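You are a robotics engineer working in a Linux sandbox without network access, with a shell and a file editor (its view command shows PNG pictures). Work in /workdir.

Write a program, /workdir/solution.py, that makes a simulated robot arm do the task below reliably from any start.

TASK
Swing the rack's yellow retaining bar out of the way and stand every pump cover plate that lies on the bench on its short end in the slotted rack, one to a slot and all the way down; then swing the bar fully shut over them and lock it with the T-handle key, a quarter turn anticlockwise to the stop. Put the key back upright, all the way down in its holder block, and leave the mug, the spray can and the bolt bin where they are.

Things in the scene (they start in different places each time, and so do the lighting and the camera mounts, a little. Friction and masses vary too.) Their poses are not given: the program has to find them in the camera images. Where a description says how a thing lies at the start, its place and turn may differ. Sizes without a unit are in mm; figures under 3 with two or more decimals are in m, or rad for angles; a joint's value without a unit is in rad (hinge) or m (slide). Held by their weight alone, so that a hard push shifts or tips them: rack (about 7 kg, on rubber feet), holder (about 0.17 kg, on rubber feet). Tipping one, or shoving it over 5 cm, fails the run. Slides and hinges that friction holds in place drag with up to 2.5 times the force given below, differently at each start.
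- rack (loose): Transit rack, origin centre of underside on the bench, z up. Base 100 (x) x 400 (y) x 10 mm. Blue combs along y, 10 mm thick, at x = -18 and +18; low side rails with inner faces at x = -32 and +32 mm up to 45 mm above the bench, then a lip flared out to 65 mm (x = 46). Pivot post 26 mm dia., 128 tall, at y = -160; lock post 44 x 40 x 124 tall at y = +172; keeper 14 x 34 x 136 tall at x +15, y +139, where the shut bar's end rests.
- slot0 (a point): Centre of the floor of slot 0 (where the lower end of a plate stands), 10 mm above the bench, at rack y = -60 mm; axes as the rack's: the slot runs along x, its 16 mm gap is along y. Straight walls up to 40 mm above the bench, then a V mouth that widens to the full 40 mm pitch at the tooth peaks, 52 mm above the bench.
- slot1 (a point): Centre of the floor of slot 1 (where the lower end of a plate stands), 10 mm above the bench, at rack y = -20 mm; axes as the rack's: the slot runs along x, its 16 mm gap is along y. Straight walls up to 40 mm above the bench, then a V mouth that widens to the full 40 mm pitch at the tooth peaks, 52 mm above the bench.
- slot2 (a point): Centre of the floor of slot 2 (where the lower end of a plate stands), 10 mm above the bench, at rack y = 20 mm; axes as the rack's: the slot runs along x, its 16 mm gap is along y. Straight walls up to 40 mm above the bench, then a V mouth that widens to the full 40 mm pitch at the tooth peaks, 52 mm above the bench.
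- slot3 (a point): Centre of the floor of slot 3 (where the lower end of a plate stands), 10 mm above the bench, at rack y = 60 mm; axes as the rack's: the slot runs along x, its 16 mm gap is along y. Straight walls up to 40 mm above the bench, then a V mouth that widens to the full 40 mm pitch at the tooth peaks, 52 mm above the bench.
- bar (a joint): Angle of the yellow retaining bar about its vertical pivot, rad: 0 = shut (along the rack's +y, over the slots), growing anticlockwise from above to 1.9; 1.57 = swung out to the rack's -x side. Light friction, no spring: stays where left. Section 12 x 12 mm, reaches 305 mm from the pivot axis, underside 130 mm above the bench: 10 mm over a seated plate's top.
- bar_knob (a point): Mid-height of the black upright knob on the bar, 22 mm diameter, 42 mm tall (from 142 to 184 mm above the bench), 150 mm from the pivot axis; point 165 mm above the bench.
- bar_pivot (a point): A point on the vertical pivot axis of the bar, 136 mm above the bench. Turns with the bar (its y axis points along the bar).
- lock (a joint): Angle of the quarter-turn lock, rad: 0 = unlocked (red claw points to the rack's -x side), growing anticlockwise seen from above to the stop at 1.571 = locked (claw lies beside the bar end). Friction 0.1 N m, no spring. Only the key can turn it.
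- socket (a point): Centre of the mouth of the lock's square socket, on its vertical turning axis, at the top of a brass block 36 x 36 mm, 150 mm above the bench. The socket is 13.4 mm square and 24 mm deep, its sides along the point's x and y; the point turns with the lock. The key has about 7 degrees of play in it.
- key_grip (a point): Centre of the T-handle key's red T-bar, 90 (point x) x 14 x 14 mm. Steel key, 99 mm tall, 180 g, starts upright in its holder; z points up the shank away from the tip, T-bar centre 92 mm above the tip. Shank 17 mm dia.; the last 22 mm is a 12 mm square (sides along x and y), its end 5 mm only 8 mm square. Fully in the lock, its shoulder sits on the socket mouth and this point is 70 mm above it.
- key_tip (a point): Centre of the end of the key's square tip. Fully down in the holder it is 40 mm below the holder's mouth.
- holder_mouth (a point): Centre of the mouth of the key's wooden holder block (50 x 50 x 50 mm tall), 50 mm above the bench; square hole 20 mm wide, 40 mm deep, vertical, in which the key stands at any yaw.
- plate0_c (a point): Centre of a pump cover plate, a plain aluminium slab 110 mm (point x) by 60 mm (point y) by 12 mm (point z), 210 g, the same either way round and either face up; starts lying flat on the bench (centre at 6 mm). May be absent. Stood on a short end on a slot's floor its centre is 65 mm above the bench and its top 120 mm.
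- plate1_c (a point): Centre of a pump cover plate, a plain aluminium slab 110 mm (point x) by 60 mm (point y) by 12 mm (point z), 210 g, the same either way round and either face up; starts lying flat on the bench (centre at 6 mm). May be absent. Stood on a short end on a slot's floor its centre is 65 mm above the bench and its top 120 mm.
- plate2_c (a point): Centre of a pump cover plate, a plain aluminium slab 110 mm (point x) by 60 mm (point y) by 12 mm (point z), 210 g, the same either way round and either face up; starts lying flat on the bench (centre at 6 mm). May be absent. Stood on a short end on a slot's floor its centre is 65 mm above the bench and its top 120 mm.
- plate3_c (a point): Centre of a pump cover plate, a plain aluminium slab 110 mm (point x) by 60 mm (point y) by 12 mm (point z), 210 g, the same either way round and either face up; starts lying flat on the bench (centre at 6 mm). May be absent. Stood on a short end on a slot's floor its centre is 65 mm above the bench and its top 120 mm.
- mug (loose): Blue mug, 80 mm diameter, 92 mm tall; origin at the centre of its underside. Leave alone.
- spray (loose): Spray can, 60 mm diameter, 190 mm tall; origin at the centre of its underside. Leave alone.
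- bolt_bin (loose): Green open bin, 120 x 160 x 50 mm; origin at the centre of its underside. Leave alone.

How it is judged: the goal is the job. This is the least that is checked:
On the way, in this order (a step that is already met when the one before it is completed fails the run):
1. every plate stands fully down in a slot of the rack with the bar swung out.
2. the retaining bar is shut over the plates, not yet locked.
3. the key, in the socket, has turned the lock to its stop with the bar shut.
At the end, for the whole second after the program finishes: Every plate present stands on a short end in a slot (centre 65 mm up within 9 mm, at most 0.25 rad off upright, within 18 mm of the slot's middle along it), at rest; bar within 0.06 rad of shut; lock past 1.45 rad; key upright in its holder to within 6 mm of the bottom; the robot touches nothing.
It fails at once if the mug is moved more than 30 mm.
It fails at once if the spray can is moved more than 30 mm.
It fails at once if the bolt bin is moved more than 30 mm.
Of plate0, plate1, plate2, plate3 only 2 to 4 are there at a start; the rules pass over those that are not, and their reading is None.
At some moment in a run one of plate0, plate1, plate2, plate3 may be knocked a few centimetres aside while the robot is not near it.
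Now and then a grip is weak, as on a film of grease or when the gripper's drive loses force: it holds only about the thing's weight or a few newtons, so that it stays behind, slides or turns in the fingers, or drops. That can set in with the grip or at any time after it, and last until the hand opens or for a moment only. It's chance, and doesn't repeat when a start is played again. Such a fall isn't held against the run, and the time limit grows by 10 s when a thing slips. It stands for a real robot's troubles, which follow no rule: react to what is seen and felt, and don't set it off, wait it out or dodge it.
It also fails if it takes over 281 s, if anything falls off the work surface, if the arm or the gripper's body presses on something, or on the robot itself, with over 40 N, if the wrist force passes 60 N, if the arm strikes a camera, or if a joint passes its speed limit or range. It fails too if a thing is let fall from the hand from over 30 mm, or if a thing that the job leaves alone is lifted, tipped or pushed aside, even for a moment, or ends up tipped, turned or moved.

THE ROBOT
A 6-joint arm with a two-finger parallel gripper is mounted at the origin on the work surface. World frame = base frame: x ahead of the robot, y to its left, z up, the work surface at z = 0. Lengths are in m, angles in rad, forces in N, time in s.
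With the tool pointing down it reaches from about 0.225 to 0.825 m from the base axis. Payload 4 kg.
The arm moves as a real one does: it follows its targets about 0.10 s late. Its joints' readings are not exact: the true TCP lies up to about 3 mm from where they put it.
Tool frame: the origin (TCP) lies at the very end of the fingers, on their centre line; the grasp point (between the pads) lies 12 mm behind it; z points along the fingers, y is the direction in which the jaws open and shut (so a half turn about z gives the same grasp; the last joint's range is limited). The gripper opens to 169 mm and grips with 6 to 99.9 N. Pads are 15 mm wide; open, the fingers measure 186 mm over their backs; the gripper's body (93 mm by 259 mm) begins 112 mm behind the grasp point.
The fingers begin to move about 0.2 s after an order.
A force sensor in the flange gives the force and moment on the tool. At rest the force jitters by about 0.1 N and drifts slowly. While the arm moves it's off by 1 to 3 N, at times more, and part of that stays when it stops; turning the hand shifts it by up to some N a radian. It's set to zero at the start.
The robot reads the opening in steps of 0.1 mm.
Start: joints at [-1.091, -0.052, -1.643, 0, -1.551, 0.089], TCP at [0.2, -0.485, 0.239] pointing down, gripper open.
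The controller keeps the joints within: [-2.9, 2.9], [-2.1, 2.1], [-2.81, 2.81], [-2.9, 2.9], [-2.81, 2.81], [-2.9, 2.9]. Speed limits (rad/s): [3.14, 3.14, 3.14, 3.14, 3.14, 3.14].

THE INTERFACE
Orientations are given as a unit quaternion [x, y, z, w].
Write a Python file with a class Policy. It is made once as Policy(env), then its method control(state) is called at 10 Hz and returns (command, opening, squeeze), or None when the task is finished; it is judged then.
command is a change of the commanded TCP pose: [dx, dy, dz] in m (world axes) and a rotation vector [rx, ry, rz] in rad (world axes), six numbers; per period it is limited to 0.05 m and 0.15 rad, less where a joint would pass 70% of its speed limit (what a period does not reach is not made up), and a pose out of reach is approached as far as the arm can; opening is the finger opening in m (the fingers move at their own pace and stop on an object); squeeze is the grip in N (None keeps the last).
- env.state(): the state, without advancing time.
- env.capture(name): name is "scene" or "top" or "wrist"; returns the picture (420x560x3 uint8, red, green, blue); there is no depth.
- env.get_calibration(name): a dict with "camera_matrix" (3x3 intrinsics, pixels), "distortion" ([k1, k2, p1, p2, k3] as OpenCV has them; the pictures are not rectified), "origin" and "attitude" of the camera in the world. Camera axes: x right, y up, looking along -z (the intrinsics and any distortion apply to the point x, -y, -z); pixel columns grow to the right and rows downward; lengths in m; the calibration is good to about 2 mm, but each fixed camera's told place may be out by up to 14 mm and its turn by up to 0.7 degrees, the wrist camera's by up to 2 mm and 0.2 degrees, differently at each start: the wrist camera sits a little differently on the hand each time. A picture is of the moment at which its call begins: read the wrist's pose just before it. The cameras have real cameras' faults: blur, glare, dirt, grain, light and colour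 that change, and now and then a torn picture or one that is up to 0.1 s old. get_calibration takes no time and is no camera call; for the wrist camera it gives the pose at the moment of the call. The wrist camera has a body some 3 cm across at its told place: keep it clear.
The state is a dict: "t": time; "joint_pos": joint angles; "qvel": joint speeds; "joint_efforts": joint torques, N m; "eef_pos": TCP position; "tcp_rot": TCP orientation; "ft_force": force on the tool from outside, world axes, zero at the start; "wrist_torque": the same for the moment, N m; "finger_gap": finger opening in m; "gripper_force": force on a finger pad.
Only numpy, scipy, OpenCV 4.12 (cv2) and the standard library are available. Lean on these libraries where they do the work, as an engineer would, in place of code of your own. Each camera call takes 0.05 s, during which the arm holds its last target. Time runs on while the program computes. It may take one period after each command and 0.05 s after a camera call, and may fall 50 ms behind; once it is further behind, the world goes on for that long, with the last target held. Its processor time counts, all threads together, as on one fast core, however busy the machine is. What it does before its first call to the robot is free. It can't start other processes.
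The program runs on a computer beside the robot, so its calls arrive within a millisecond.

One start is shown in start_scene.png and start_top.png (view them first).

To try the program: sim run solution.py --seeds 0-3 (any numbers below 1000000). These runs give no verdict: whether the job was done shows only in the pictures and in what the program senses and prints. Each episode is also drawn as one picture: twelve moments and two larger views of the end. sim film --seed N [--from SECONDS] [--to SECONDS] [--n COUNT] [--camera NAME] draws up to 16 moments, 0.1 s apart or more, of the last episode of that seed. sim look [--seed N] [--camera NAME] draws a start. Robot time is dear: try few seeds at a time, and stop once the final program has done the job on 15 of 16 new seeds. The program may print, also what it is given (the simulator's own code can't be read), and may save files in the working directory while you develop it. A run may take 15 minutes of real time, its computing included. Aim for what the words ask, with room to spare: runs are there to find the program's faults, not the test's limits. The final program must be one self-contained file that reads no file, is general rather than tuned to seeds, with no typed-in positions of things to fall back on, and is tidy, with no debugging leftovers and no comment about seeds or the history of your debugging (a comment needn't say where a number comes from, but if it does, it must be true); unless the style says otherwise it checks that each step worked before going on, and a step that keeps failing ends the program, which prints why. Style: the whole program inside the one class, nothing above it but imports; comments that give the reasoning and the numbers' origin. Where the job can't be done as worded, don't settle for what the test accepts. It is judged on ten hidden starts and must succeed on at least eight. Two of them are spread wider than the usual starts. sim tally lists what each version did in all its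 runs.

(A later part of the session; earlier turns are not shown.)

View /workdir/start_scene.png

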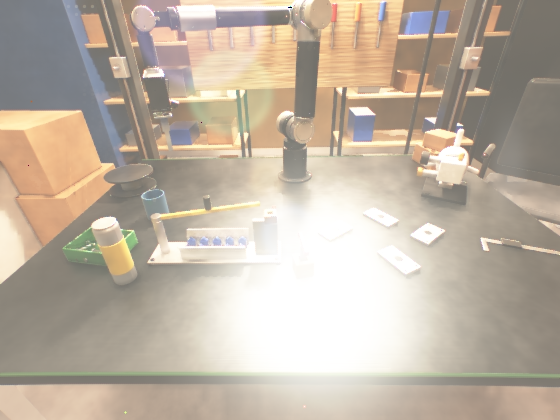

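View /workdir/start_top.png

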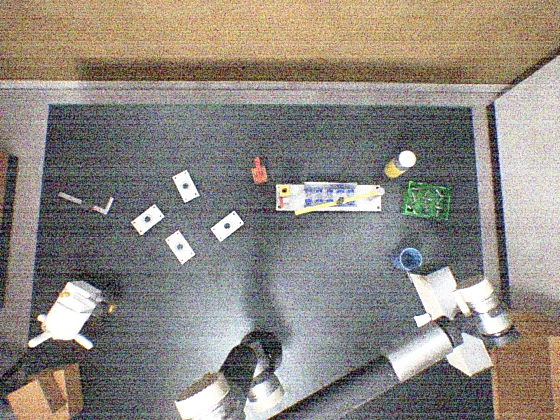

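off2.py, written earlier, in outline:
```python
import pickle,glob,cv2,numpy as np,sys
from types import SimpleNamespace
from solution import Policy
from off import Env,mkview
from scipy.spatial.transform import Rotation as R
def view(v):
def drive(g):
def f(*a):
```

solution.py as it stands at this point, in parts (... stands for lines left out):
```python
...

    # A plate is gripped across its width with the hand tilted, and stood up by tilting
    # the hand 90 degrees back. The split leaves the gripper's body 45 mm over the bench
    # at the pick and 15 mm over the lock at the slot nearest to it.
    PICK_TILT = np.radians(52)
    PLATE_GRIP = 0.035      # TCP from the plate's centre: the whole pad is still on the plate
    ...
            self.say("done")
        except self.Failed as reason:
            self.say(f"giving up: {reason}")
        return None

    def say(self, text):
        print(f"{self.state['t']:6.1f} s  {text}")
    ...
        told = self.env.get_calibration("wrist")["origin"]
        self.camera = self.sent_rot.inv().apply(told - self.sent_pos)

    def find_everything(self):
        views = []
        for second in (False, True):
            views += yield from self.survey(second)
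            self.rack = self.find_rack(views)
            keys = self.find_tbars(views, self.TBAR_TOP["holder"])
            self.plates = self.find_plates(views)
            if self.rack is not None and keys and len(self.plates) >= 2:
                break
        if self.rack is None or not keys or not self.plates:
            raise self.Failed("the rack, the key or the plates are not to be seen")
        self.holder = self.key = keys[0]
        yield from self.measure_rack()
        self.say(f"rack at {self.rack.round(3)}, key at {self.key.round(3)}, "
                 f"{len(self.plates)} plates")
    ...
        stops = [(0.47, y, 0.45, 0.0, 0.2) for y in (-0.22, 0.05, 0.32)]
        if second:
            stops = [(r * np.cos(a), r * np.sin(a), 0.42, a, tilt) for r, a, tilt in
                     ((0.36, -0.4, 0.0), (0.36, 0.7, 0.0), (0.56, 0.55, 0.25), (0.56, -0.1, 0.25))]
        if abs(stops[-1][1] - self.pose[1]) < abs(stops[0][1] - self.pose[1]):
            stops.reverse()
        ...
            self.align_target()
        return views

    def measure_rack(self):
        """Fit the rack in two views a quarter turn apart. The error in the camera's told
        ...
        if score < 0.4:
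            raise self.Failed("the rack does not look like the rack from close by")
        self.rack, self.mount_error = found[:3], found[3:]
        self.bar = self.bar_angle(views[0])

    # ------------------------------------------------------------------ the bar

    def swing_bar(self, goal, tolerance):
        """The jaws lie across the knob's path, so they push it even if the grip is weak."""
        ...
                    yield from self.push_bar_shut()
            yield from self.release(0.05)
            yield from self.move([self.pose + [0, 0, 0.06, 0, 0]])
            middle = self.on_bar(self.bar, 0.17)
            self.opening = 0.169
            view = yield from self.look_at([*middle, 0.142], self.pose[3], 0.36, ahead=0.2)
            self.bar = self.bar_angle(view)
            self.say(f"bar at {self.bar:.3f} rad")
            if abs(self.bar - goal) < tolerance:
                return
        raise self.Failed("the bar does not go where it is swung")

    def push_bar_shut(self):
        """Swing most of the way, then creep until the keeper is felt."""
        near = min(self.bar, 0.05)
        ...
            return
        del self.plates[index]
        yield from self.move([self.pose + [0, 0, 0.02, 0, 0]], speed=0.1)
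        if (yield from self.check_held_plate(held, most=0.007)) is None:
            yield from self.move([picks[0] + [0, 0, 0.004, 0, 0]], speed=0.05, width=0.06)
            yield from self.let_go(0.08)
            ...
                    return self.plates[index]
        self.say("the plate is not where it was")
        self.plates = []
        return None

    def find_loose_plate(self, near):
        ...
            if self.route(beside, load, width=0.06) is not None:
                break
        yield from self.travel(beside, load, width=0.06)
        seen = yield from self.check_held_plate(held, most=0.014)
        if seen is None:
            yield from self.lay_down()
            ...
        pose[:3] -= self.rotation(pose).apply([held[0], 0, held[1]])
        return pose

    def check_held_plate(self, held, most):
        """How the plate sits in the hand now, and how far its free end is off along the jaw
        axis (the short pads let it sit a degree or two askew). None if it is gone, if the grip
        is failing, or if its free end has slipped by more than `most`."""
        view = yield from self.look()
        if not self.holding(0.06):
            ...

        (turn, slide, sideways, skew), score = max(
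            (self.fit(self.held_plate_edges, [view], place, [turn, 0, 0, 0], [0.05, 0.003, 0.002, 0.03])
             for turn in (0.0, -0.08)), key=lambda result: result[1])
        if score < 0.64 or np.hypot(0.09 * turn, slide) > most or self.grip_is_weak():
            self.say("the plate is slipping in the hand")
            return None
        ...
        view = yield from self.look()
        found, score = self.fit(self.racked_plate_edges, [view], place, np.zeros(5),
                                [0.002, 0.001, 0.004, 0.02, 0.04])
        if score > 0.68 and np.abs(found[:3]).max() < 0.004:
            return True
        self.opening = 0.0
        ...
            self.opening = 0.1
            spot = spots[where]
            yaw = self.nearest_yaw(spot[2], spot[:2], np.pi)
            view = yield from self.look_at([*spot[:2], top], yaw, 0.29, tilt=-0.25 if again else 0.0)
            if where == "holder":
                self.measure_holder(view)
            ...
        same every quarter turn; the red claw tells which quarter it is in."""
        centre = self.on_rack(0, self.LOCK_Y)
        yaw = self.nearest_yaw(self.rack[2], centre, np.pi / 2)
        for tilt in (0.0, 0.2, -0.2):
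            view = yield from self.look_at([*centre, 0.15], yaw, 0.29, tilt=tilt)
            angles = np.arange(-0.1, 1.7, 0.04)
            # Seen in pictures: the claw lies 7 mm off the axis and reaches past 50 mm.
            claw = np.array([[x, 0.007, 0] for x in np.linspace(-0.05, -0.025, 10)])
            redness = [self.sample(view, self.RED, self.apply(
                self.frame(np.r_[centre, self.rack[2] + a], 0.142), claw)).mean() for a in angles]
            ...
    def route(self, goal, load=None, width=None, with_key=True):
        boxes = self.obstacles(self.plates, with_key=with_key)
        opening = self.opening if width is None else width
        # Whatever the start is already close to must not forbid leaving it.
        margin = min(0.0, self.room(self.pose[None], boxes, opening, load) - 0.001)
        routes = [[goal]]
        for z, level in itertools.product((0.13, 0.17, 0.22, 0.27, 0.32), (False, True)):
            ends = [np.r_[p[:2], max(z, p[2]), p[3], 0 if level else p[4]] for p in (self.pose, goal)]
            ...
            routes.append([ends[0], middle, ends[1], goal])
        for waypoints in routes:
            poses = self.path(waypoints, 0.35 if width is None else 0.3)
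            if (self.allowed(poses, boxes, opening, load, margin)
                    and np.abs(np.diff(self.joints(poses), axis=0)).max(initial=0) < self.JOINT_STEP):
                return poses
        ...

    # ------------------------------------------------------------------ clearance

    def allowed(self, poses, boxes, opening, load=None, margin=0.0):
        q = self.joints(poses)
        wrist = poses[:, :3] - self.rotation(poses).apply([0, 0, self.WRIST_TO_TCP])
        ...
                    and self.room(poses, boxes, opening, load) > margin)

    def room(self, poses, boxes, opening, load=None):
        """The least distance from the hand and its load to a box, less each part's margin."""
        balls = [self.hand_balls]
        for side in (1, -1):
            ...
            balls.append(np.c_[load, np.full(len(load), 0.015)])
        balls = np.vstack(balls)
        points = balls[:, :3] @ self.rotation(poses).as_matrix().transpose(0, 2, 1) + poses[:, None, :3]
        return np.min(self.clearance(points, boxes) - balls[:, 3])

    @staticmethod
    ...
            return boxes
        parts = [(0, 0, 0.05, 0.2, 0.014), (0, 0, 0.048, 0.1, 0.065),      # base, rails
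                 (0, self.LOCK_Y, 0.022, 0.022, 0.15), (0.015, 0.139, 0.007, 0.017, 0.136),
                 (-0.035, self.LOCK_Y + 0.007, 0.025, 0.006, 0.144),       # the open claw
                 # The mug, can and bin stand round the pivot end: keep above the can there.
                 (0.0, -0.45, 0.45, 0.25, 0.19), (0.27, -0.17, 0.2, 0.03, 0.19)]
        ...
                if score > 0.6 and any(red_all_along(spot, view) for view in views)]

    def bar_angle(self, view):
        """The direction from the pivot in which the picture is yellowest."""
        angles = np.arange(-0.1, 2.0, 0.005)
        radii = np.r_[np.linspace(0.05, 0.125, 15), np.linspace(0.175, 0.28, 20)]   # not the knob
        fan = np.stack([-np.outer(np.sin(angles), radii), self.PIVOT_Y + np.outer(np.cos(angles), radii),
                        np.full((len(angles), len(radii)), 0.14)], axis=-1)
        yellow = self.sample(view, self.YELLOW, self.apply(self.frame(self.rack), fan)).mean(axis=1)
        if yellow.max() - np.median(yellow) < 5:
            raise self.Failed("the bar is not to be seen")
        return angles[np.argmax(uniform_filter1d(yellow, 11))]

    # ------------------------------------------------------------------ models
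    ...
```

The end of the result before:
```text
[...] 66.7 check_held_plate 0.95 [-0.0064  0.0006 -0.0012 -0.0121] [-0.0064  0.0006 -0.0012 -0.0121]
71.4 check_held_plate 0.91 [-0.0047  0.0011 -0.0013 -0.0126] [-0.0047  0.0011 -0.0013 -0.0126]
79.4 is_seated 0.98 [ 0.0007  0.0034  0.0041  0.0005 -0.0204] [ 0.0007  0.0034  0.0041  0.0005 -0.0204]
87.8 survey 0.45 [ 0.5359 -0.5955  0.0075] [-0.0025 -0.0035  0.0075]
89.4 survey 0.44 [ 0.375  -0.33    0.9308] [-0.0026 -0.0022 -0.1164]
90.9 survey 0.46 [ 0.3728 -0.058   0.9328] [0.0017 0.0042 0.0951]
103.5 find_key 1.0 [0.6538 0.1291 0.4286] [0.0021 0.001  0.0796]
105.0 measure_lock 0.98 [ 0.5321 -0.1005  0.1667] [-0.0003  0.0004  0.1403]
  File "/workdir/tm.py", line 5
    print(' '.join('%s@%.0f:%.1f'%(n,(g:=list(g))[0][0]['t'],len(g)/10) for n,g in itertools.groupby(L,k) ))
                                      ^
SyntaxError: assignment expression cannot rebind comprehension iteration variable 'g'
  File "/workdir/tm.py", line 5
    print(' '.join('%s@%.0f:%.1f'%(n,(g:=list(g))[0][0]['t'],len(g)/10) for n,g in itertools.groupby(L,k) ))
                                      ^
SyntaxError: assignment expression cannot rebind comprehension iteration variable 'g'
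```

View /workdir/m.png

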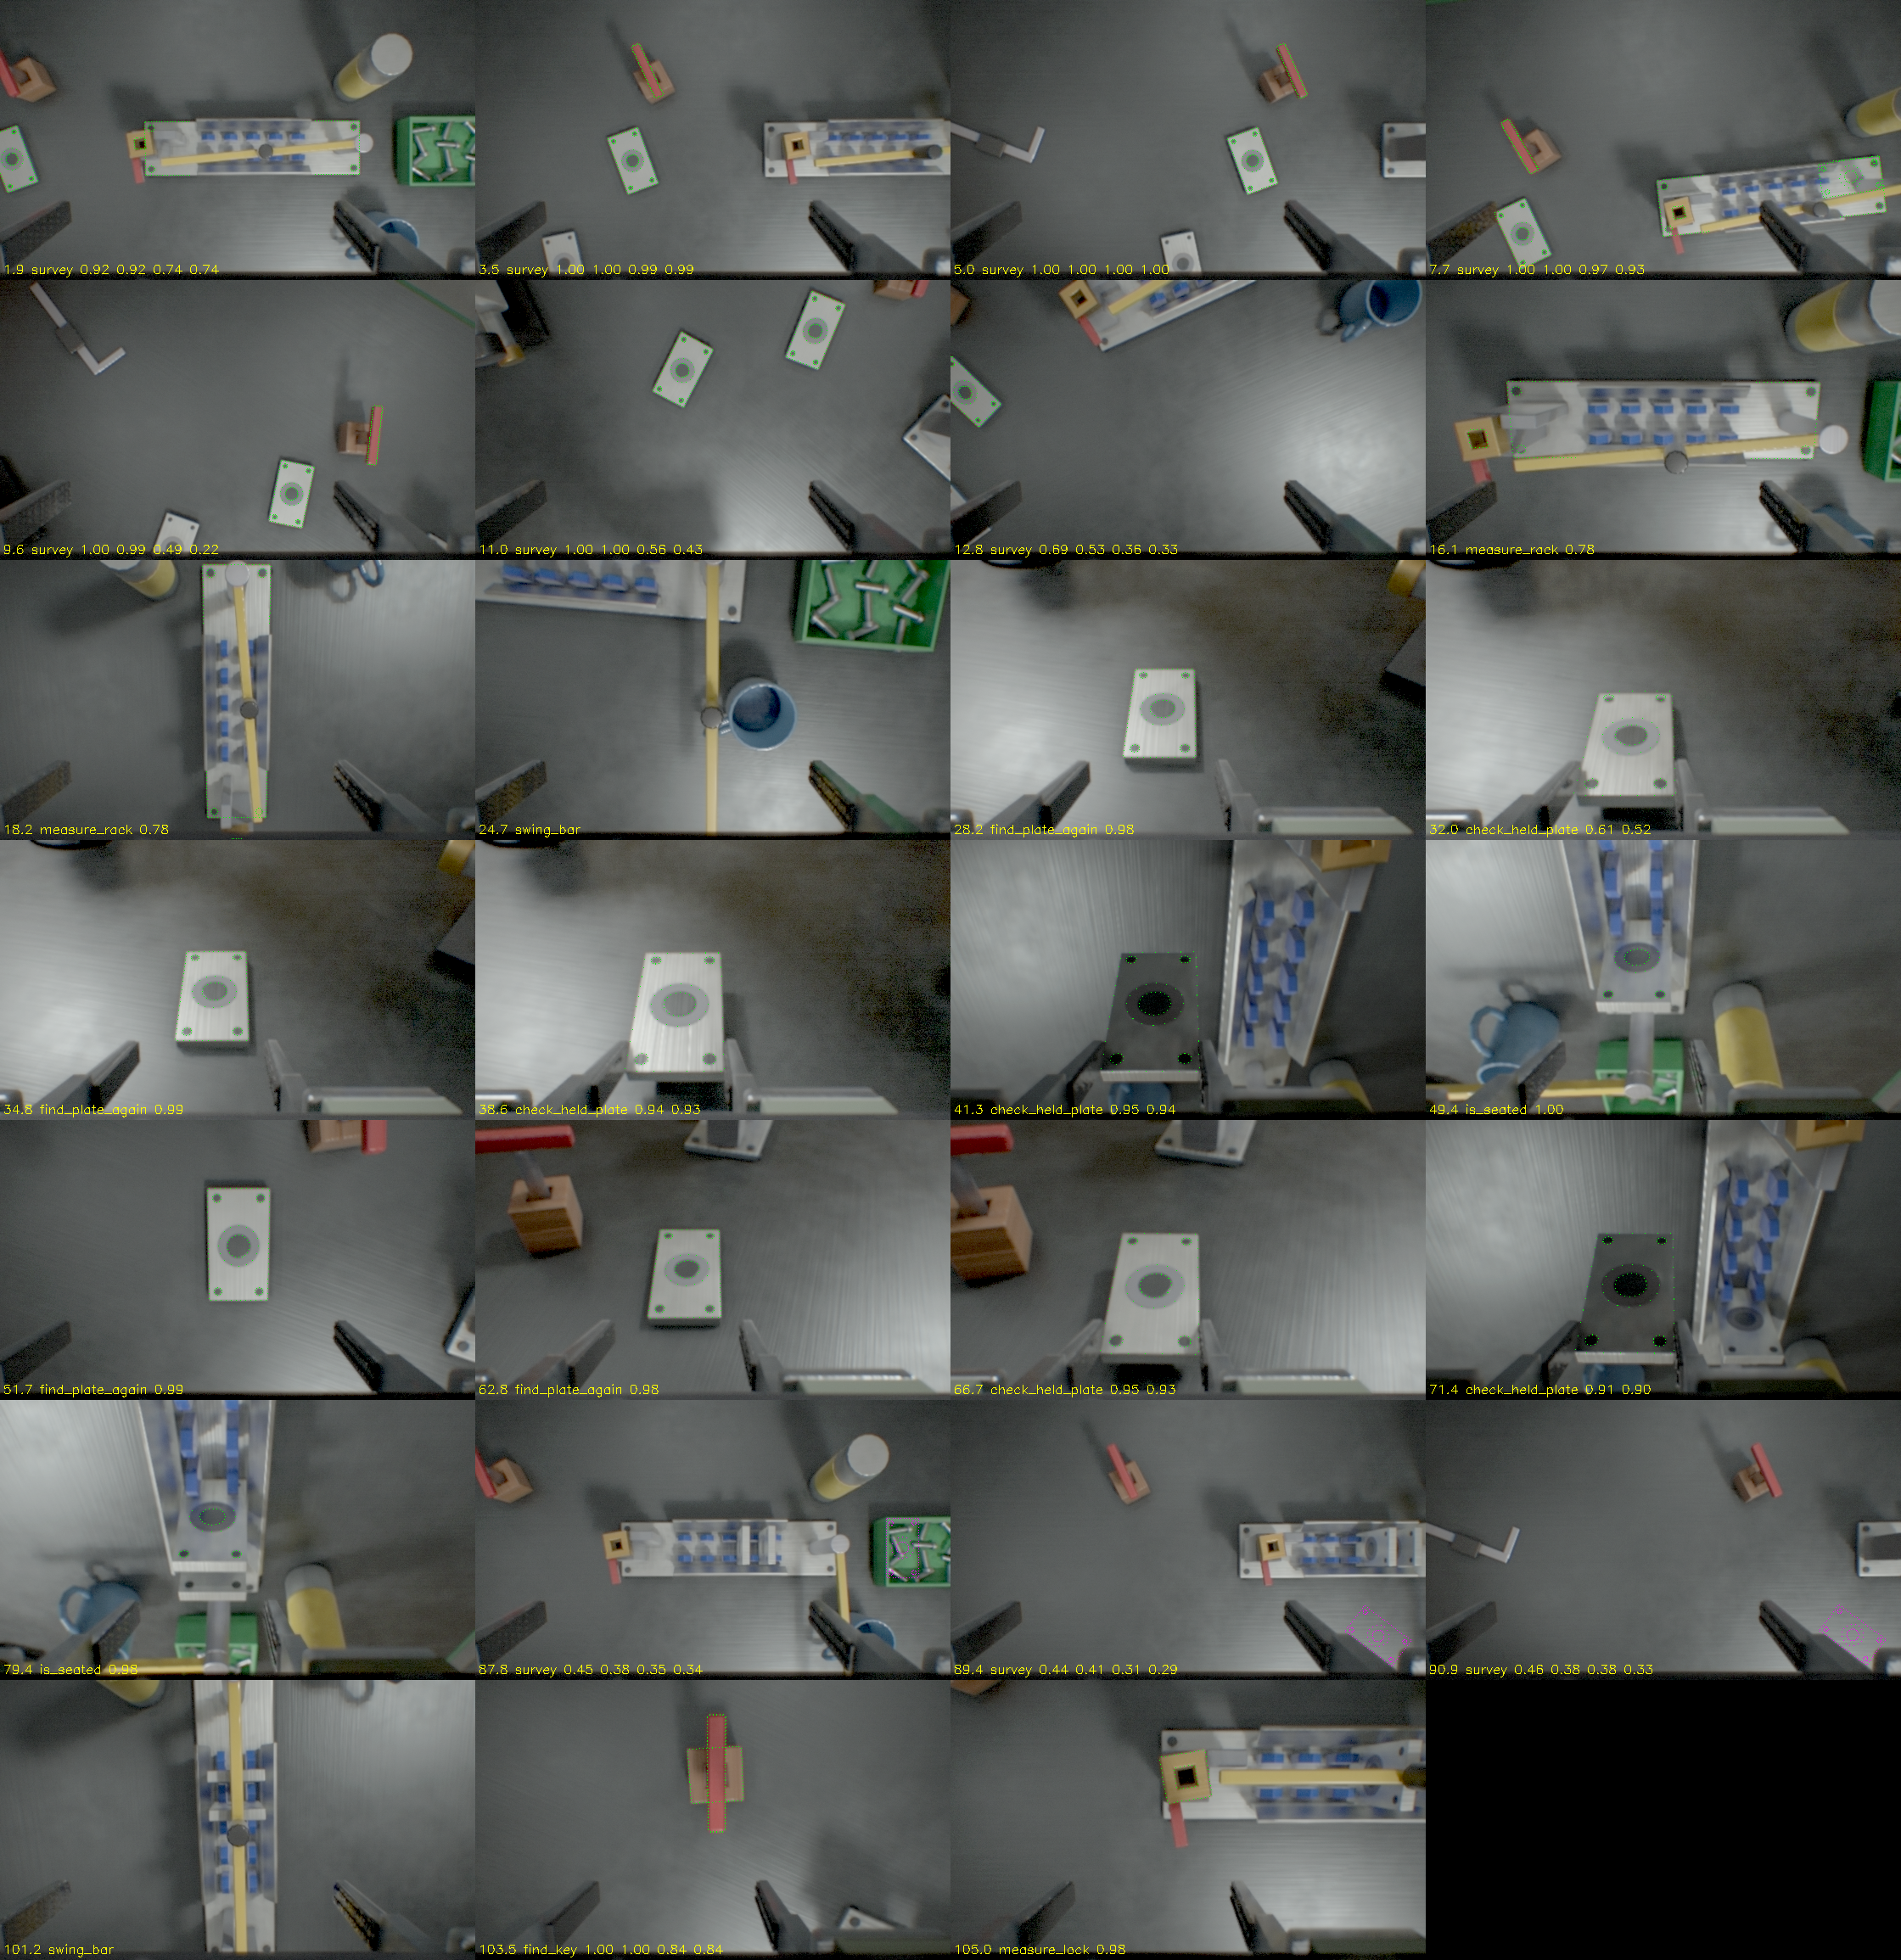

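```bash
cd /workdir; python3 - <<'E'
exec(open('ed.py').read())
between("    def find_everything","        self.holder = self.key = keys[0]",'''    def find_everything(self):
        views = (yield from self.survey(second=False)) + (yield from self.survey(second=True))
        self.rack = self.find_rack(views)
        keys = self.find_tbars(views, self.TBAR_TOP["holder"])
        self.plates = self.find_plates(views)
        if self.rack is None or not keys or not self.plates:
            raise self.Failed("the rack, the key or the plates are not to be seen")
''')
rep("((0.36, -0.4, 0.0), (0.36, 0.7, 0.0), (0.56, 0.55, 0.25), (0.56, -0.1, 0.25))","((0.56, 0.55, 0.25), (0.36, 0.7, 0.0), (0.36, -0.3, 0.0), (0.56, -0.2, 0.25))")
rep('''        self.bar = self.bar_angle(views[0])
''','''        self.bar = self.bar_angle(views[0])
        if self.bar is None:
            yield from self.measure_bar(0.2)
''')
between("            middle = self.on_bar(self.bar, 0.17)","            self.say(f\"bar at",'''            yield from self.measure_bar(self.bar)
''')
rep('''    def push_bar_shut''','''    def measure_bar(self, about):
        self.bar, self.opening = about, 0.169
        for tilt in (0.0, 0.3, -0.3):   # glare can bleach it from one direction
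            view = yield from self.look_at([*self.on_bar(about, 0.17), 0.142],
                                           self.knob_pose(about, 0)[3], 0.36, tilt, ahead=0.2)
            angle = self.bar_angle(view)
            if angle is not None:
                self.bar = angle
                return
        raise self.Failed("the bar is not to be seen")

    def push_bar_shut''')
rep('''            raise self.Failed("the bar is not to be seen")
        return angles''','''            return None
        return angles''')
rep('''in which the picture is yellowest."""''','''in which the picture is yellowest, if any is."""''')
rep("yellow.max() - np.median(yellow) < 5","yellow.max() - np.median(yellow) < 10")
rep("for tilt in (0.0, 0.2, -0.2):\n            view = yield from self.look_at([*centre, 0.15], yaw, 0.29, tilt=tilt)",
    "for tilt, ahead in ((0.0, 0.0), (0.2, 0.15), (-0.2, -0.1)):     # other glare, other pixels\n            view = yield from self.look_at([*centre, 0.15], yaw, 0.29, tilt, ahead)")
rep("0.29, tilt=-0.25 if again else 0.0)","0.29, -0.2 * again, 0.2 * again)")
rep("lies 7 mm off","lies 12 mm off"); rep("[[x, 0.007, 0] for","[[x, 0.012, 0] for"); rep("self.LOCK_Y + 0.007, 0.025, 0.006","self.LOCK_Y + 0.008, 0.025, 0.012")
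rep("np.abs(found[:3]).max() < 0.004","np.abs(found[:3]).max() < 0.005")
rep("and 15 mm over the lock","and 19 mm over the lock")
rep("def check_held_plate(self, held, most):","def check_held_plate(self, held, most, must_see):")
rep('''is failing, or if its free end has slipped by more than `most`."""''','''is failing, or if its free end has slipped by more than `most`. A plate that cannot be
        made out has swung away if `must_see`; level, it may only be lost in the bench's glare."""''')
rep("for turn in (0.0, -0.08))","for turn in (0.0, -0.1, -0.2))")
rep('''        if score < 0.64 or np.hypot''','''        if score < 0.64 and not must_see and not self.grip_is_weak():
            return held, 0.0
        if score < 0.64 or np.hypot''')
rep("most=0.007)","most=0.007, must_see=False)"); rep("most=0.014)","most=0.014, must_see=True)")
between("    def allowed(self","    def room(",'''    def allowed(self, poses, boxes, opening, load=None, leaving=False):
        """Are the poses within reach and clear? When `leaving` the first of them, a margin that
        it has already used up does not forbid the rest, so long as they make it no worse."""
        q = self.joints(poses)
        wrist = poses[:, :3] - self.rotation(poses).apply([0, 0, self.WRIST_TO_TCP])
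        spare = np.c_[q - self.JOINT_MIN, self.JOINT_MAX - q, np.hypot(wrist[:, 0], wrist[:, 1]) - 0.24]
        if np.any(spare < (np.minimum(0, spare[0] - 0.01) if leaving else 0)):
            return False
        room = self.room(poses, boxes, opening, load)
        return room.min() > (min(0, room[0] - 0.001) if leaving else 0)

''')
rep('''"""The least distance from''','''"""For each pose, the least distance from''')
rep('''the hand and its load to a box, less each part's margin."""''','''hand and load to a box, less their margins."""''')
rep("- balls[:, 3])","- balls[:, 3], axis=1)")
between("        # Whatever the start is already","        routes = [[goal]]","")
rep("self.allowed(poses, boxes, opening, load, margin)","self.allowed(poses, boxes, opening, load, leaving=True)")
save()
E
OMP_NUM_THREADS=1 python3 mock.py 300 0 | head -8; OMP_NUM_THREADS=1 python3 mock.py 100 1 | head -5
python3 - <<'E'
import sys;sys.argv=['x']
from off2 import *
for fn in sorted(glob.glob('d/r_*')):
    L,V,F,rack,me=pickle.load(open(fn,'rb'));P.rack=rack;o=[]
    for v in V:
        if 'swing_bar' in v['who'] or 'measure_rack' in v['who']:
            sm=P.sample
            def s2(*a):
                r=sm(*a);y=r.mean(1);o.append(int(y.max()-np.median(y)));return r
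            P.sample=s2;P.bar_angle(view(v));P.sample=sm
    print(fn,o)
E
awk 'length>110' solution.py; cat solution.py
```

```text
Counter({'ok': 299, 'no clear way f @run/swing_bar/travel': 1})
[137.2 160.3 174.2] 1.9066666666666667
126 no clear way f @run/swing_bar/travel 133.6 [ 0.39 -0.04 -0.3 ] [ 0.76 -0.08 -0.72] no clear way from [ 0.417  0.043  0.18   1.267 -0.663] to [ 0.198 -0.157  0.205 -0.225  0.   ] 4
Counter({'ok': 99, 'the fallen key @lock_bar/rescue_key/stand_key_up': 1})
[174.8 198.  211.2] 1.81
84 the fallen key @lock_bar/rescue_key/stand_key_up 113.6 [ 0.62 -0.05  0.17] [ 0.74 -0.05  0.42] the fallen key cannot be gripped where it lies 1
d/r_341632.pkl [56, 54, 45, 50]
d/r_344932.pkl [51, 50, 57, 48]
d/r_348385.pkl [108, 93, 90, 106]
d/r_355739.pkl [57, 59, 67, 62]
d/r_357595.pkl [107, 108, 101, 98]
d/r_360074.pkl [96, 82, 82, 58]
d/r_361216.pkl [96, 68, 104, 70]
d/r_368655.pkl [42, 60, 49, 47]
d/r_369032.pkl [88, 62, 57, 47]
d/r_377382.pkl [51, 47, 59, 46]
d/r_378367.pkl [57, 65, 54, 64]
d/r_379368.pkl [87, 99, 68, 72]
            yield from self.move([np.r_[foot - length * np.cos(a) * ahead, 0.012 + length * np.sin(a), pick[3:]]
        for way, tilt, turn in itertools.product(ways[:4], (0, 0.4, -0.4, 0.7, -0.7), np.arange(-1.5, 1.6, 0.25)):
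            flat = self.apply(self.frame(spot, 0.006), self.box_points((-0.055, 0.055), (-0.04, 0.04), (0, 0), 0.02))
            grey = self.sample(view, self.GREY, self.apply(self.frame([*self.key[:2], heading], 0.01), strips))
            return np.percentile(red, 10) > max(0.4 * red.max(), 0.1 * self.sample(view, self.GREY, line).mean())
            (abs(x) < 0.055) & (abs(y) < 0.03)) - 0.25 * (np.hypot(x, y) < 0.02) - 0.4 * (np.hypot(x, y) < 0.011)))]
import itertools
from types import SimpleNamespace

import cv2
import numpy as np
from scipy.ndimage import maximum_filter, uniform_filter1d
from scipy.optimize import least_squares, linear_sum_assignment
from scipy.spatial.distance import cdist
from scipy.spatial.transform import Rotation


class Policy:
    """Racks the pump cover plates, shuts the bar over them and locks it.

    The job is one generator that yields a TCP step for each control period. All is found
    with the wrist camera, and every contact is made gently and confirmed by feel or sight.

    The jaw axis stays level throughout, so a hand pose is [x, y, z, yaw, tilt]: yaw is the
    heading of the camera's side of the hand, and a positive tilt swings the fingers from
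    straight down towards that heading. A thing on the bench is a spot, [x, y, yaw].
    Units are m, rad, N and s.
    """

    class Failed(Exception):
        """A step that could not be made to work."""

    # Arm lengths, fitted to logged joint angles and TCP poses.
    SHOULDER_Z, UPPER_ARM, FOREARM, WRIST_TO_TCP = 0.2342, 0.4069, 0.5444, 0.3912
    ELBOW_OFFSET, WRIST_OFFSET = 0.006, 0.0526
    # Inside the controller's limits. Joint 5 also stays off its singularity at 0 and does
    # not fold the wide gripper body back on to the forearm.
    JOINT_MIN = np.array([-2.8, -2.0, -2.65, -2.6, -2.15, -2.8])
    JOINT_MAX = np.array([2.8, 2.0, -0.35, 2.6, -0.45, 2.8])
    JOINT_STEP = 0.19       # per period; the controller clips steps above 0.22

    # A plate is gripped across its width with the hand tilted, and stood up by tilting
    # the hand 90 degrees back. The split leaves the gripper's body 45 mm over the bench
    # at the pick and 19 mm over the lock at the slot nearest to it.
    PICK_TILT = np.radians(52)
    PLATE_GRIP = 0.035      # TCP from the plate's centre: the whole pad is still on the plate
    PAD_HALF_WIDTH = 0.0075
    SQUEEZE = 80.0

    # From the task's description.
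    SLOTS_Y = (-0.06, -0.02, 0.02, 0.06)    # filled so that the hand leans over empty slots
    PIVOT_Y, LOCK_Y, KNOB_RADIUS = -0.16, 0.172, 0.15
    TBAR_TOP = {"holder": 0.109, "socket": 0.227, "bench": 0.015}
    KEY_HEIGHT = 0.099
    BAR_OPEN = 1.65

    GREY, RED, YELLOW, BLUE = range(4)      # the channels of a view
    LAST_ROW = 315          # the gripper's body hides the picture below this row

    def __init__(self, env):
        self.env = env
        self.state = None
        self.pose = self.sent_pos = self.sent_rot = None
        self.opening, self.squeeze = 0.169, self.SQUEEZE
        self.camera = None              # the wrist camera's place in the tool frame
        self.mount_error = np.zeros(3)
        self.rack = self.holder = self.key = None
        self.bar = 0.0
        self.plates = []                # spots of the plates that lie on the bench
        self.racked = 0
        self.make_models()
        self.job = self.run()

    def control(self, state):
        self.state = state
        try:
            return next(self.job), self.opening, self.squeeze
        except StopIteration:
            self.say("done")
        except self.Failed as reason:
            self.say(f"giving up: {reason}")
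        return None

    def say(self, text):
        print(f"{self.state['t']:6.1f} s  {text}")

    # ------------------------------------------------------------------ the job

    def run(self):
        self.wake()
        yield from self.find_everything()
        yield from self.swing_bar(self.BAR_OPEN, tolerance=0.12)
        yield from self.rack_plates()
        yield from self.swing_bar(0.0, tolerance=0.03)
        yield from self.lock_bar()

    def wake(self):
        self.align_target()
        x_axis = self.sent_rot.apply([1, 0, 0])
        self.pose = np.r_[self.sent_pos, np.arctan2(x_axis[1], x_axis[0]), np.arcsin(x_axis[2])]
        told = self.env.get_calibration("wrist")["origin"]
        self.camera = self.sent_rot.inv().apply(told - self.sent_pos)

    def find_everything(self):
        views = (yield from self.survey(second=False)) + (yield from self.survey(second=True))
        self.rack = self.find_rack(views)
        keys = self.find_tbars(views, self.TBAR_TOP["holder"])
        self.plates = self.find_plates(views)
        if self.rack is None or not keys or not self.plates:
            raise self.Failed("the rack, the key or the plates are not to be seen")
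        self.holder = self.key = keys[0]
        yield from self.measure_rack()
        self.say(f"rack at {self.rack.round(3)}, key at {self.key.round(3)}, "
                 f"{len(self.plates)} plates")

    def survey(self, second):
        """Overlapping views of the bench. The second round sees it from other angles, which
        moves the glare, and reaches further in and out."""
        stops = [(0.47, y, 0.45, 0.0, 0.2) for y in (-0.22, 0.05, 0.32)]
        if second:
            stops = [(r * np.cos(a), r * np.sin(a), 0.42, a, tilt) for r, a, tilt in
                     ((0.56, 0.55, 0.25), (0.36, 0.7, 0.0), (0.36, -0.3, 0.0), (0.56, -0.2, 0.25))]
        if abs(stops[-1][1] - self.pose[1]) < abs(stops[0][1] - self.pose[1]):
            stops.reverse()
        self.opening = 0.169            # fingers out of the picture's middle
        views = []
        for stop in stops:
            yield from self.travel(np.array(stop))
            views.append((yield from self.look()))
            self.align_target()
        return views

    def measure_rack(self):
        """Fit the rack in two views a quarter turn apart. The error in the camera's told
        place turns with the hand and the rack does not, so the fit finds both."""
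        views = []
        for turn, height in ((0.0, 0.48), (-np.pi / 2, 0.58)):
            views.append((yield from self.look_at(
                [*self.rack[:2], 0], self.rack[2] + turn, height, ahead=0.12)))

        def place(p, view):
            frame = self.frame(p)
            frame[:3, 3] -= view.tool[:3, :3] @ p[3:]
            return frame

        found, score = self.fit(self.rack_edges, views, place, np.r_[self.rack, 0, 0, 0],
                                [0.02, 0.02, 0.1, 0.001, 0.001, 0.001])
        if score < 0.4:
            raise self.Failed("the rack does not look like the rack from close by")
        self.rack, self.mount_error = found[:3], found[3:]
        self.bar = self.bar_angle(views[0])
        if self.bar is None:
            yield from self.measure_bar(0.2)

    # ------------------------------------------------------------------ the bar

    def swing_bar(self, goal, tolerance):
        """The jaws lie across the knob's path, so they push it even if the grip is weak."""
        for _ in range(4):
            self.opening = 0.05
            yield from self.travel(self.knob_pose(self.bar, 0.205))
            yield from self.move([self.knob_pose(self.bar, 0.155)], speed=0.15)
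            if (yield from self.grip(0.022, squeeze=12.0)):
                if goal > 0:
                    yield from self.move([self.knob_pose(a, 0.155)
                                          for a in np.linspace(self.bar, goal, 15)], speed=0.12)
                    self.bar = goal
                else:
                    yield from self.push_bar_shut()
            yield from self.release(0.05)
            yield from self.move([self.pose + [0, 0, 0.06, 0, 0]])
            yield from self.measure_bar(self.bar)
            self.say(f"bar at {self.bar:.3f} rad")
            if abs(self.bar - goal) < tolerance:
                return
        raise self.Failed("the bar does not go where it is swung")

    def measure_bar(self, about):
        self.bar, self.opening = about, 0.169
        for tilt in (0.0, 0.3, -0.3):   # glare can bleach it from one direction
            view = yield from self.look_at([*self.on_bar(about, 0.17), 0.142],
                                           self.knob_pose(about, 0)[3], 0.36, tilt, ahead=0.2)
            angle = self.bar_angle(view)
            if angle is not None:
                self.bar = angle
                return
        raise self.Failed("the bar is not to be seen")

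    def push_bar_shut(self):
        """Swing most of the way, then creep until the keeper is felt."""
        near = min(self.bar, 0.05)
        yield from self.move([self.knob_pose(a, 0.155) for a in np.linspace(self.bar, near, 15)],
                             speed=0.12)
        rest = yield from self.rest_force()
        back = -self.frame(self.rack)[:3, 0]
        for angle in np.arange(near, -0.03, -0.006):
            yield self.step(self.knob_pose(angle, 0.155))
            if (self.state["ft_force"] - rest) @ back > 7:
                break
        self.bar = 0.0

    def on_bar(self, angle, radius):
        return self.on_rack(-radius * np.sin(angle), self.PIVOT_Y + radius * np.cos(angle))

    def knob_pose(self, angle, z):
        return np.r_[self.on_bar(angle, self.KNOB_RADIUS), z, self.rack[2] + angle - np.pi / 2, 0]

    def on_rack(self, x, y):
        return (self.frame(self.rack) @ [x, y, 0, 1])[:2]

    # ------------------------------------------------------------------ the plates

    def rack_plates(self):
        """Go on until all the plates ever counted are in and a fresh survey finds no more."""
        expected = len(self.plates)
        for _ in range(24):
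            if self.racked == len(self.SLOTS_Y):
                return
            if not self.plates:
                views = yield from self.survey(second=False)
                self.plates = self.find_plates(views)
                if self.racked + len(self.plates) < expected:
                    views += yield from self.survey(second=True)
                    self.plates = self.find_plates(views)
                expected = max(expected, self.racked + len(self.plates))
            if self.plates:
                yield from self.handle_a_plate()
            elif self.racked == expected:
                return
            else:
                propped = self.find_propped_plate(views)
                if propped is None:
                    raise self.Failed("a plate is neither in a slot nor lying on the bench")
                yield from self.drag(*propped)
        raise self.Failed("the plates keep failing to get into the rack")

    def handle_a_plate(self):
        """Rack a plate that can be taken as it lies, or else turn one so that it can be."""
        options = [(abs(pick[3] - self.rack[2] - np.pi / 2), i, pick)
                   for i, spot in enumerate(self.plates)
                   for pick in self.tilted_picks(spot, self.others(i))]
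        if not options:
            yield from self.shift_a_plate()
            return
        _, index, pick = min(options, key=lambda option: option[0])
        self.opening = 0.08
        yield from self.travel(self.backed_off(pick, 0.08))
        spot = yield from self.find_plate_again(index)
        if spot is None:
            return
        picks = [p for p in self.tilted_picks(spot, self.others(index))
                 if np.linalg.norm(p[:2] - pick[:2]) < 0.015 and abs(p[3] - pick[3]) < 0.3]
        if not picks:
            self.say("the plate has moved")
            return
        held = yield from self.pick_tilted(picks[0], 0.06, self.PLATE_GRIP, 0.006)
        if held is None:
            return
        del self.plates[index]
        yield from self.move([self.pose + [0, 0, 0.02, 0, 0]], speed=0.1)
        if (yield from self.check_held_plate(held, most=0.007, must_see=False)) is None:
            yield from self.move([picks[0] + [0, 0, 0.004, 0, 0]], speed=0.05, width=0.06)
            yield from self.let_go(0.08)
            self.plates.append(spot)
        elif (yield from self.stand_in_slot(held)):
            self.racked += 1
            self.say(f"plate {self.racked} stands in its slot")

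    def others(self, index):
        return self.plates[:index] + self.plates[index + 1:]

    def find_plate_again(self, index):
        """A plate may have been knocked aside, so each is looked at just before it is taken,
        and so are its neighbours."""
        spot = self.plates[index]
        for again in (False, True):
            if again:
                view = yield from self.look_at([*spot[:2], 0.012], self.pose[3], 0.45, ahead=0.1)
            else:
                view = yield from self.look()
            seen = self.find_plates([view], around=spot)
            if seen:
                moved = cdist(np.array(self.plates)[:, :2], np.array(seen)[:, :2])
                pairs = {i: j for i, j in zip(*linear_sum_assignment(moved)) if moved[i, j] < 0.09}
                for i, j in pairs.items():
                    self.plates[i] = seen[j]
                if index in pairs:
                    return self.plates[index]
        self.say("the plate is not where it was")
        self.plates = []
        return None

    def find_loose_plate(self, near):
        """Look for a plate that has left the hand. If it is not near, all is surveyed anew."""
        self.opening = 0.169
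        view = yield from self.look_at([*near, 0], np.arctan2(near[1], near[0]), 0.55, ahead=0.1)
        new = [spot for spot in self.find_plates([view])
               if all(np.linalg.norm(spot[:2] - known[:2]) > 0.03 for known in self.plates)]
        self.plates = self.plates + new if len(new) == 1 else []
        return len(new) == 1

    def tilted_picks(self, spot, plates):
< truncated lines 321-1123 >
...               return (yield from self.look()) if picture else None
        raise self.Failed(f"no clear view of {np.round(point, 3)}")

    @staticmethod
    def project(view, points):
        """Pixels of world points; the wrist camera has no distortion."""
        rays = (points - view.origin) @ (view.axes @ view.matrix.T)
        return rays[..., :2] / np.maximum(rays[..., 2:], 1e-3)

    def sample(self, view, channel, points):
        pixels = self.project(view, points).astype(np.float32)
        picture = view.channels[:self.LAST_ROW, :, channel]
        return cv2.remap(picture, pixels[None] if pixels.ndim == 2 else pixels, None, cv2.INTER_LINEAR,
                         borderValue=float(np.median(picture[::8, ::8])))

    def search(self, view, layers, cell, yaws, threshold, around=None):
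        """Rough spots of a thing, best first. Each of its layers (channel, height, template)
        is correlated with the picture as redrawn on the level plane at that height."""
        if around is None:
            ray = view.axes @ np.linalg.solve(view.matrix, [280, self.LAST_ROW / 2, 1])
            centre, half = (view.origin - ray * view.origin[2] / ray[2])[:2], 0.5
        else:
            centre, half = around[:2], 0.15
        n = int(half / cell)
        x, y = np.meshgrid(*[cell * np.arange(-n, n + 1)] * 2)
        # A faint grain keeps the correlation defined where the picture is burnt out.
        grain = np.random.default_rng(0).normal(0, 0.5, x.shape).astype(np.float32)
        planes = [self.sample(view, channel, np.dstack([x + centre[0], y + centre[1], 0 * x + z])) + grain
                  for channel, z, _ in layers]
        scores = []
        for yaw in yaws:
            turn = cv2.getRotationMatrix2D((n, n), np.degrees(yaw), 1)
            total = np.zeros_like(grain)
            for plane, (_, _, template) in zip(planes, layers):
                rows, columns = template.shape[0] // 2, template.shape[1] // 2
                turned = cv2.warpAffine(plane, turn, x.shape, borderMode=cv2.BORDER_REFLECT)
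                total[rows:-rows, columns:-columns] += cv2.matchTemplate(
                    turned, template, cv2.TM_CCOEFF_NORMED) / len(layers)
            scores.append(cv2.warpAffine(total, turn, x.shape, flags=cv2.WARP_INVERSE_MAP))
        best, which = np.max(scores, axis=0), np.argmax(scores, axis=0)
        peaks = np.argwhere((best == maximum_filter(best, int(0.05 / cell))) & (best > threshold))
        peaks = sorted(map(tuple, peaks), key=lambda peak: -best[peak])[:8]
        return [np.r_[centre + [x[peak], y[peak]], yaws[which[peak]]] for peak in peaks]

    def fit(self, edges, views, place, guess, spread):
        """Fit a model's edges to the pictures. place(parameters, view) is the model's frame
        and `spread` how far each parameter may plausibly be from the guess. Returns the
        parameters and the share of the model's edge points that an edge was found on."""
        points, tangents, normals, (channels, either) = *np.split(edges[:, :9], 3, axis=1), edges[:, 9:].T
        guess, rows = np.array(guess, float), np.arange(len(edges))
        found = guess

        def misses(p):
            return np.concatenate([((self.project(view, self.apply(place(p, view), points))
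                                     - target) * normal).sum(axis=1)
                                   for view, target, normal, _ in matches])

        for reach in (9, 5, 4):
            matches, offsets = [], np.arange(-reach, reach + 0.1, 0.25)
            for view in views:
                frame = place(found, view)
                pixel, along, out = (self.project(view, self.apply(frame, points + 0.001 * shift))
                                     for shift in (0, tangents, normals))
                normal = (along - pixel)[:, ::-1] * [1, -1]
                normal *= (np.sign((normal * (out - pixel)).sum(axis=1))
                           / (np.linalg.norm(normal, axis=1) + 1e-9))[:, None]
                line = (pixel[:, None] + offsets[:, None] * normal[:, None]).astype(np.float32)
                profile = cv2.remap(view.channels, line, None, cv2.INTER_CUBIC)[rows, :, channels.astype(int)]
                fall = -uniform_filter1d(np.gradient(profile, 0.25, axis=1), 3, axis=1)
                fall = np.where(either[:, None], np.abs(fall), fall)
                peak = np.argmax(fall * np.exp(-0.5 * (offsets / reach) ** 2), axis=1)
                visible = np.all((pixel > 4) & (pixel < [555, self.LAST_ROW]), axis=1)
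                matches.append((view, pixel + offsets[peak, None] * normal, normal,
                                visible & (fall[rows, peak] > 0.7)))
            usable = np.concatenate([match[3] for match in matches])
            found = least_squares(lambda p: np.r_[misses(p)[usable], 0.5 * (p - guess) / spread], found,
                                  loss="cauchy", f_scale=reach / 6, x_scale=spread, max_nfev=8).x
        return found, np.mean(usable & (np.abs(misses(found)) < 1.5))

    def find(self, views, layers, cell, yaws, threshold, edges, z, around=None):
        """(score, spot) of each distinct thing that matches a model, best first."""
        results = []
        for view in views:
            for rough in self.search(view, layers, cell, yaws, threshold, around):
                spot, score = self.fit(edges, [view], lambda p, view: self.frame(p, z), rough,
                                       [0.01, 0.01, 0.2])
                results.append((score, spot))
        distinct = []
        for score, spot in sorted(results, key=lambda result: -result[0]):
            if all(np.linalg.norm(spot[:2] - other[:2]) > 0.04 for _, other in distinct):
                distinct.append((score, spot))
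        return distinct

    def find_rack(self, views):
        found = self.find(views, self.rack_layers, 0.005, np.radians(np.arange(-90, 91, 5)), 0.35,
                          self.rack_edges, 0.0)
        return found[0][1] if found and found[0][0] > 0.4 else None

    def find_plates(self, views, around=None):
        found = self.find(views, self.plate_layers, 0.004, np.radians(np.arange(0, 180, 12)), 0.5,
                          self.plate_edges, 0.006, around)
        rack = [] if self.rack is None else [[*self.rack, 0.05, 0.2, 1]]
        return [spot for score, spot in found
                if score > 0.6 and self.clearance(np.r_[spot[:2], 0], rack) > 0.01]

    def find_propped_plate(self, views):
        """(spot, height of its middle) of a fallen plate with an end up on something, or None."""
        def place(p, view):
            frame = self.frame(p, p[3])
            frame[:3, :3] = Rotation.from_euler("ZYX", p[[2, 4, 5]]).as_matrix()
            return frame

        best, best_score = None, 0.7
        for view in views:
            for rough in self.search(view, self.plate_layers, 0.004, np.radians(np.arange(0, 180, 12)), 0.45):
                for pitch in (-0.2, 0.2):
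                    found, score = self.fit(self.plate_edges, [view], place, [*rough, 0.014, pitch, 0],
                                            [0.01, 0.01, 0.2, 0.005, 0.2, 0.2])
                    if score > best_score and found[3] < 0.04:
                        best, best_score = (found[:3], found[3] + 0.006), score
        return best

    def find_tbars(self, views, top, around=None):
        """Spots of the key's T-bar, supposing its upper face to be at height `top`."""
        found = self.find(views, [(self.RED, top - 0.004, self.tbar_template)], 0.003,
                          np.radians(np.arange(0, 180, 10)), 0.65, self.tbar_edges, top, around)
        # The lock's claw is as red but half as long, and colour fringes are long but faint.
        def red_all_along(spot, view):
            line = self.apply(self.frame(spot, top), self.box_points((-0.038, 0.038), (0, 0), (0, 0), 0.004))
            red = self.sample(view, self.RED, line)
            return np.percentile(red, 10) > max(0.4 * red.max(), 0.1 * self.sample(view, self.GREY, line).mean())

        return [spot for score, spot in found
                if score > 0.6 and any(red_all_along(spot, view) for view in views)]

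    def bar_angle(self, view):
        """The direction from the pivot in which the picture is yellowest, if any is."""
        angles = np.arange(-0.1, 2.0, 0.005)
        radii = np.r_[np.linspace(0.05, 0.125, 15), np.linspace(0.175, 0.28, 20)]   # not the knob
        fan = np.stack([-np.outer(np.sin(angles), radii), self.PIVOT_Y + np.outer(np.cos(angles), radii),
                        np.full((len(angles), len(radii)), 0.14)], axis=-1)
        yellow = self.sample(view, self.YELLOW, self.apply(self.frame(self.rack), fan)).mean(axis=1)
        if yellow.max() - np.median(yellow) < 10:
            return None
        return angles[np.argmax(uniform_filter1d(yellow, 11))]

    # ------------------------------------------------------------------ models

    def make_models(self):
        """Shapes to look for and to keep clear. Sizes are the task's; the markings (bolt heads,
        the plates' ring and dots, the socket's chamfer) were measured in wrist pictures."""
        def outline(x, y, z, half_x, half_y, channel, sign=1, step=0.005):
            """Edge points as rows of place, tangent, normal, channel and a flag. The channel
            falls along the normal, or, with the flag set, may go either way."""
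            rows = []
            for side in (1, -1):
                rows += [[x + u, y + side * half_y, z, 1, 0, 0, 0, side * sign, 0, channel, 0]
                         for u in np.linspace(0.002 - half_x, half_x - 0.002, int(2 * half_x / step))]
                rows += [[x + side * half_x, y + u, z, 0, 1, 0, side * sign, 0, 0, channel, 0]
                         for u in np.linspace(0.002 - half_y, half_y - 0.002, int(2 * half_y / step))]
            return np.array(rows)

        def dark_disc(x, y, z, radius, count):
            return np.array([[x + radius * c, y + radius * s, z, -s, c, 0, -c, -s, 0, self.GREY, 0]
                             for c, s in self.heading(2 * np.pi * np.arange(count) / count).T])

        def template(cell, half_x, half_y, paint):
            """paint(x, y) on cells, each the mean of 3 x 3 samples."""
            nx, ny = int(half_x / cell), int(half_y / cell)
            x, y = np.meshgrid(*(np.arange(-3 * n - 1, 3 * n + 2) * cell / 3 for n in (nx, ny)))
            return cv2.resize(paint(x, y).astype(np.float32), (2 * nx + 1, 2 * ny + 1),
                              interpolation=cv2.INTER_AREA)

        corners = list(itertools.product((1, -1), repeat=2))
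        either_way = np.eye(11)[10]
        rim = outline(0, 0, 0.006, 0.055, 0.03, self.GREY)
        marks = np.vstack([dark_disc(0, 0, 0.006, 0.011, 20), dark_disc(0, 0, 0.006, 0.02, 16) + either_way]
                          + [dark_disc(0.046 * i, 0.021 * j, 0.006, 0.004, 10) for i, j in corners])
        self.plate_edges = np.vstack([rim, marks])
        # Upright, a plate may be darker than the bench; in a slot, its lower end is hidden.
        self.held_plate_edges = np.vstack([rim[::2] + either_way, marks])
        self.racked_plate_edges = marks[marks[:, 0] < 0.012]
        self.plate_layers = [(self.GREY, 0.012, template(0.004, 0.065, 0.04, lambda x, y: (
            (abs(x) < 0.055) & (abs(y) < 0.03)) - 0.25 * (np.hypot(x, y) < 0.02) - 0.4 * (np.hypot(x, y) < 0.011)))]

        base = outline(0, 0, 0.01, 0.05, 0.2, self.GREY)
        self.rack_edges = np.vstack(
            [base[np.abs(base[:, 1]) > 0.115],          # the rails hide the middle
             outline(0, self.LOCK_Y, 0.15, 0.0084, 0.0084, self.GREY, -1, 0.003)]
            + [dark_disc(0.038 * i, 0.188 * j, 0.012, 0.006, 10) for i, j in corners])
        self.rack_layers = [(channel, z, template(0.005, 0.07, 0.22, paint)) for channel, z, paint in (
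            (self.GREY, 0.01, lambda x, y: (abs(x) < 0.05) & (abs(y) < 0.2)),
            (self.BLUE, 0.04, lambda x, y: (abs(abs(x) - 0.018) < 0.006) & (abs(y) < 0.093)
             & (abs((y + 0.02) % 0.04 - 0.02) < 0.013)),
            (self.YELLOW, 0.15, lambda x, y: (abs(x) < 0.018) & (abs(y - self.LOCK_Y) < 0.018)))]
        self.socket_edges = np.vstack([outline(0, 0, 0.15, 0.018, 0.018, self.YELLOW, 1, 0.003),
                                       outline(0, 0, 0.15, 0.0084, 0.0084, self.GREY, -1, 0.003)])
        self.holder_edges = outline(0, 0, 0, 0.025, 0.025, self.YELLOW, 1, 0.003)
        self.holder_layers = [(self.YELLOW, 0.05, template(0.003, 0.036, 0.036, lambda x, y: (
            np.maximum(abs(x), abs(y)) < 0.025) & (np.maximum(abs(x), abs(y)) > 0.01)))]
        self.tbar_edges = outline(0, 0, 0, 0.045, 0.007, self.RED, 1, 0.0025)
        self.tbar_template = template(0.003, 0.06, 0.022, lambda x, y: (abs(x) < 0.045) & (abs(y) < 0.008))

        # The hand as balls [x, y, z, radius] in the tool frame; a radius includes the margin.
        body = self.box_points((-0.0465, 0.0465), (-0.13, 0.13), (-0.214, -0.124), 0.024)
        body = body[(np.abs(body[:, 0]) > 0.046) | (np.abs(body[:, 1]) > 0.129) | (body[:, 2] > -0.125)]
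        self.hand_balls = np.vstack([np.c_[body, np.full(len(body), 0.011)],
                                     [0.073, 0.024, -0.224, 0.035],     # the camera
                                     [[0, 0, z, 0.075] for z in (-0.27, -0.33, -0.39)]])
        # A finger, from its pad outwards: 8.5 mm thick at the end and thicker towards the root.
        self.finger_balls = np.array([[x, y, -z, 0.003] for z in np.arange(0, 0.121, 0.01)
                                      for x in (-0.0075 - 0.1 * z, 0.0075 + 0.1 * z)
                                      for y in (0, 0.0085 + 0.2 * z)])

    # ------------------------------------------------------------------ geometry

    @staticmethod
    def rotation(pose):
        yaw, tilt = pose[..., 3], pose[..., 4]
        return Rotation.from_euler("ZXY", np.stack([yaw, np.full_like(yaw, np.pi), tilt], axis=-1))

    @staticmethod
    def frame(spot, z=0.0):
        c, s = np.cos(spot[2]), np.sin(spot[2])
        return np.array([[c, -s, 0, spot[0]], [s, c, 0, spot[1]], [0, 0, 1, z], [0, 0, 0, 1]])

    @staticmethod
    def held_frame(held):
        """A held plate's frame in the tool's: x to its free end, z out of the camera's side."""
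        c, s = np.cos(held[2]), np.sin(held[2])
        return np.array([[s, 0, c, held[0]], [0, -1, 0, 0], [c, 0, -s, held[1]], [0, 0, 0, 1]])

    @staticmethod
    def apply(frame, points):
        return points @ frame[:3, :3].T + frame[:3, 3]

    @staticmethod
    def heading(yaw):
        return np.array([np.cos(yaw), np.sin(yaw)])

    @staticmethod
    def wrapped(angle):
        return (angle + np.pi) % (2 * np.pi) - np.pi

    @staticmethod
    def box_points(xs, ys, zs, step):
        axes = [np.linspace(a, b, int(np.ceil((b - a) / step)) + 1) for a, b in (xs, ys, zs)]
        return np.array(list(itertools.product(*axes)))
```

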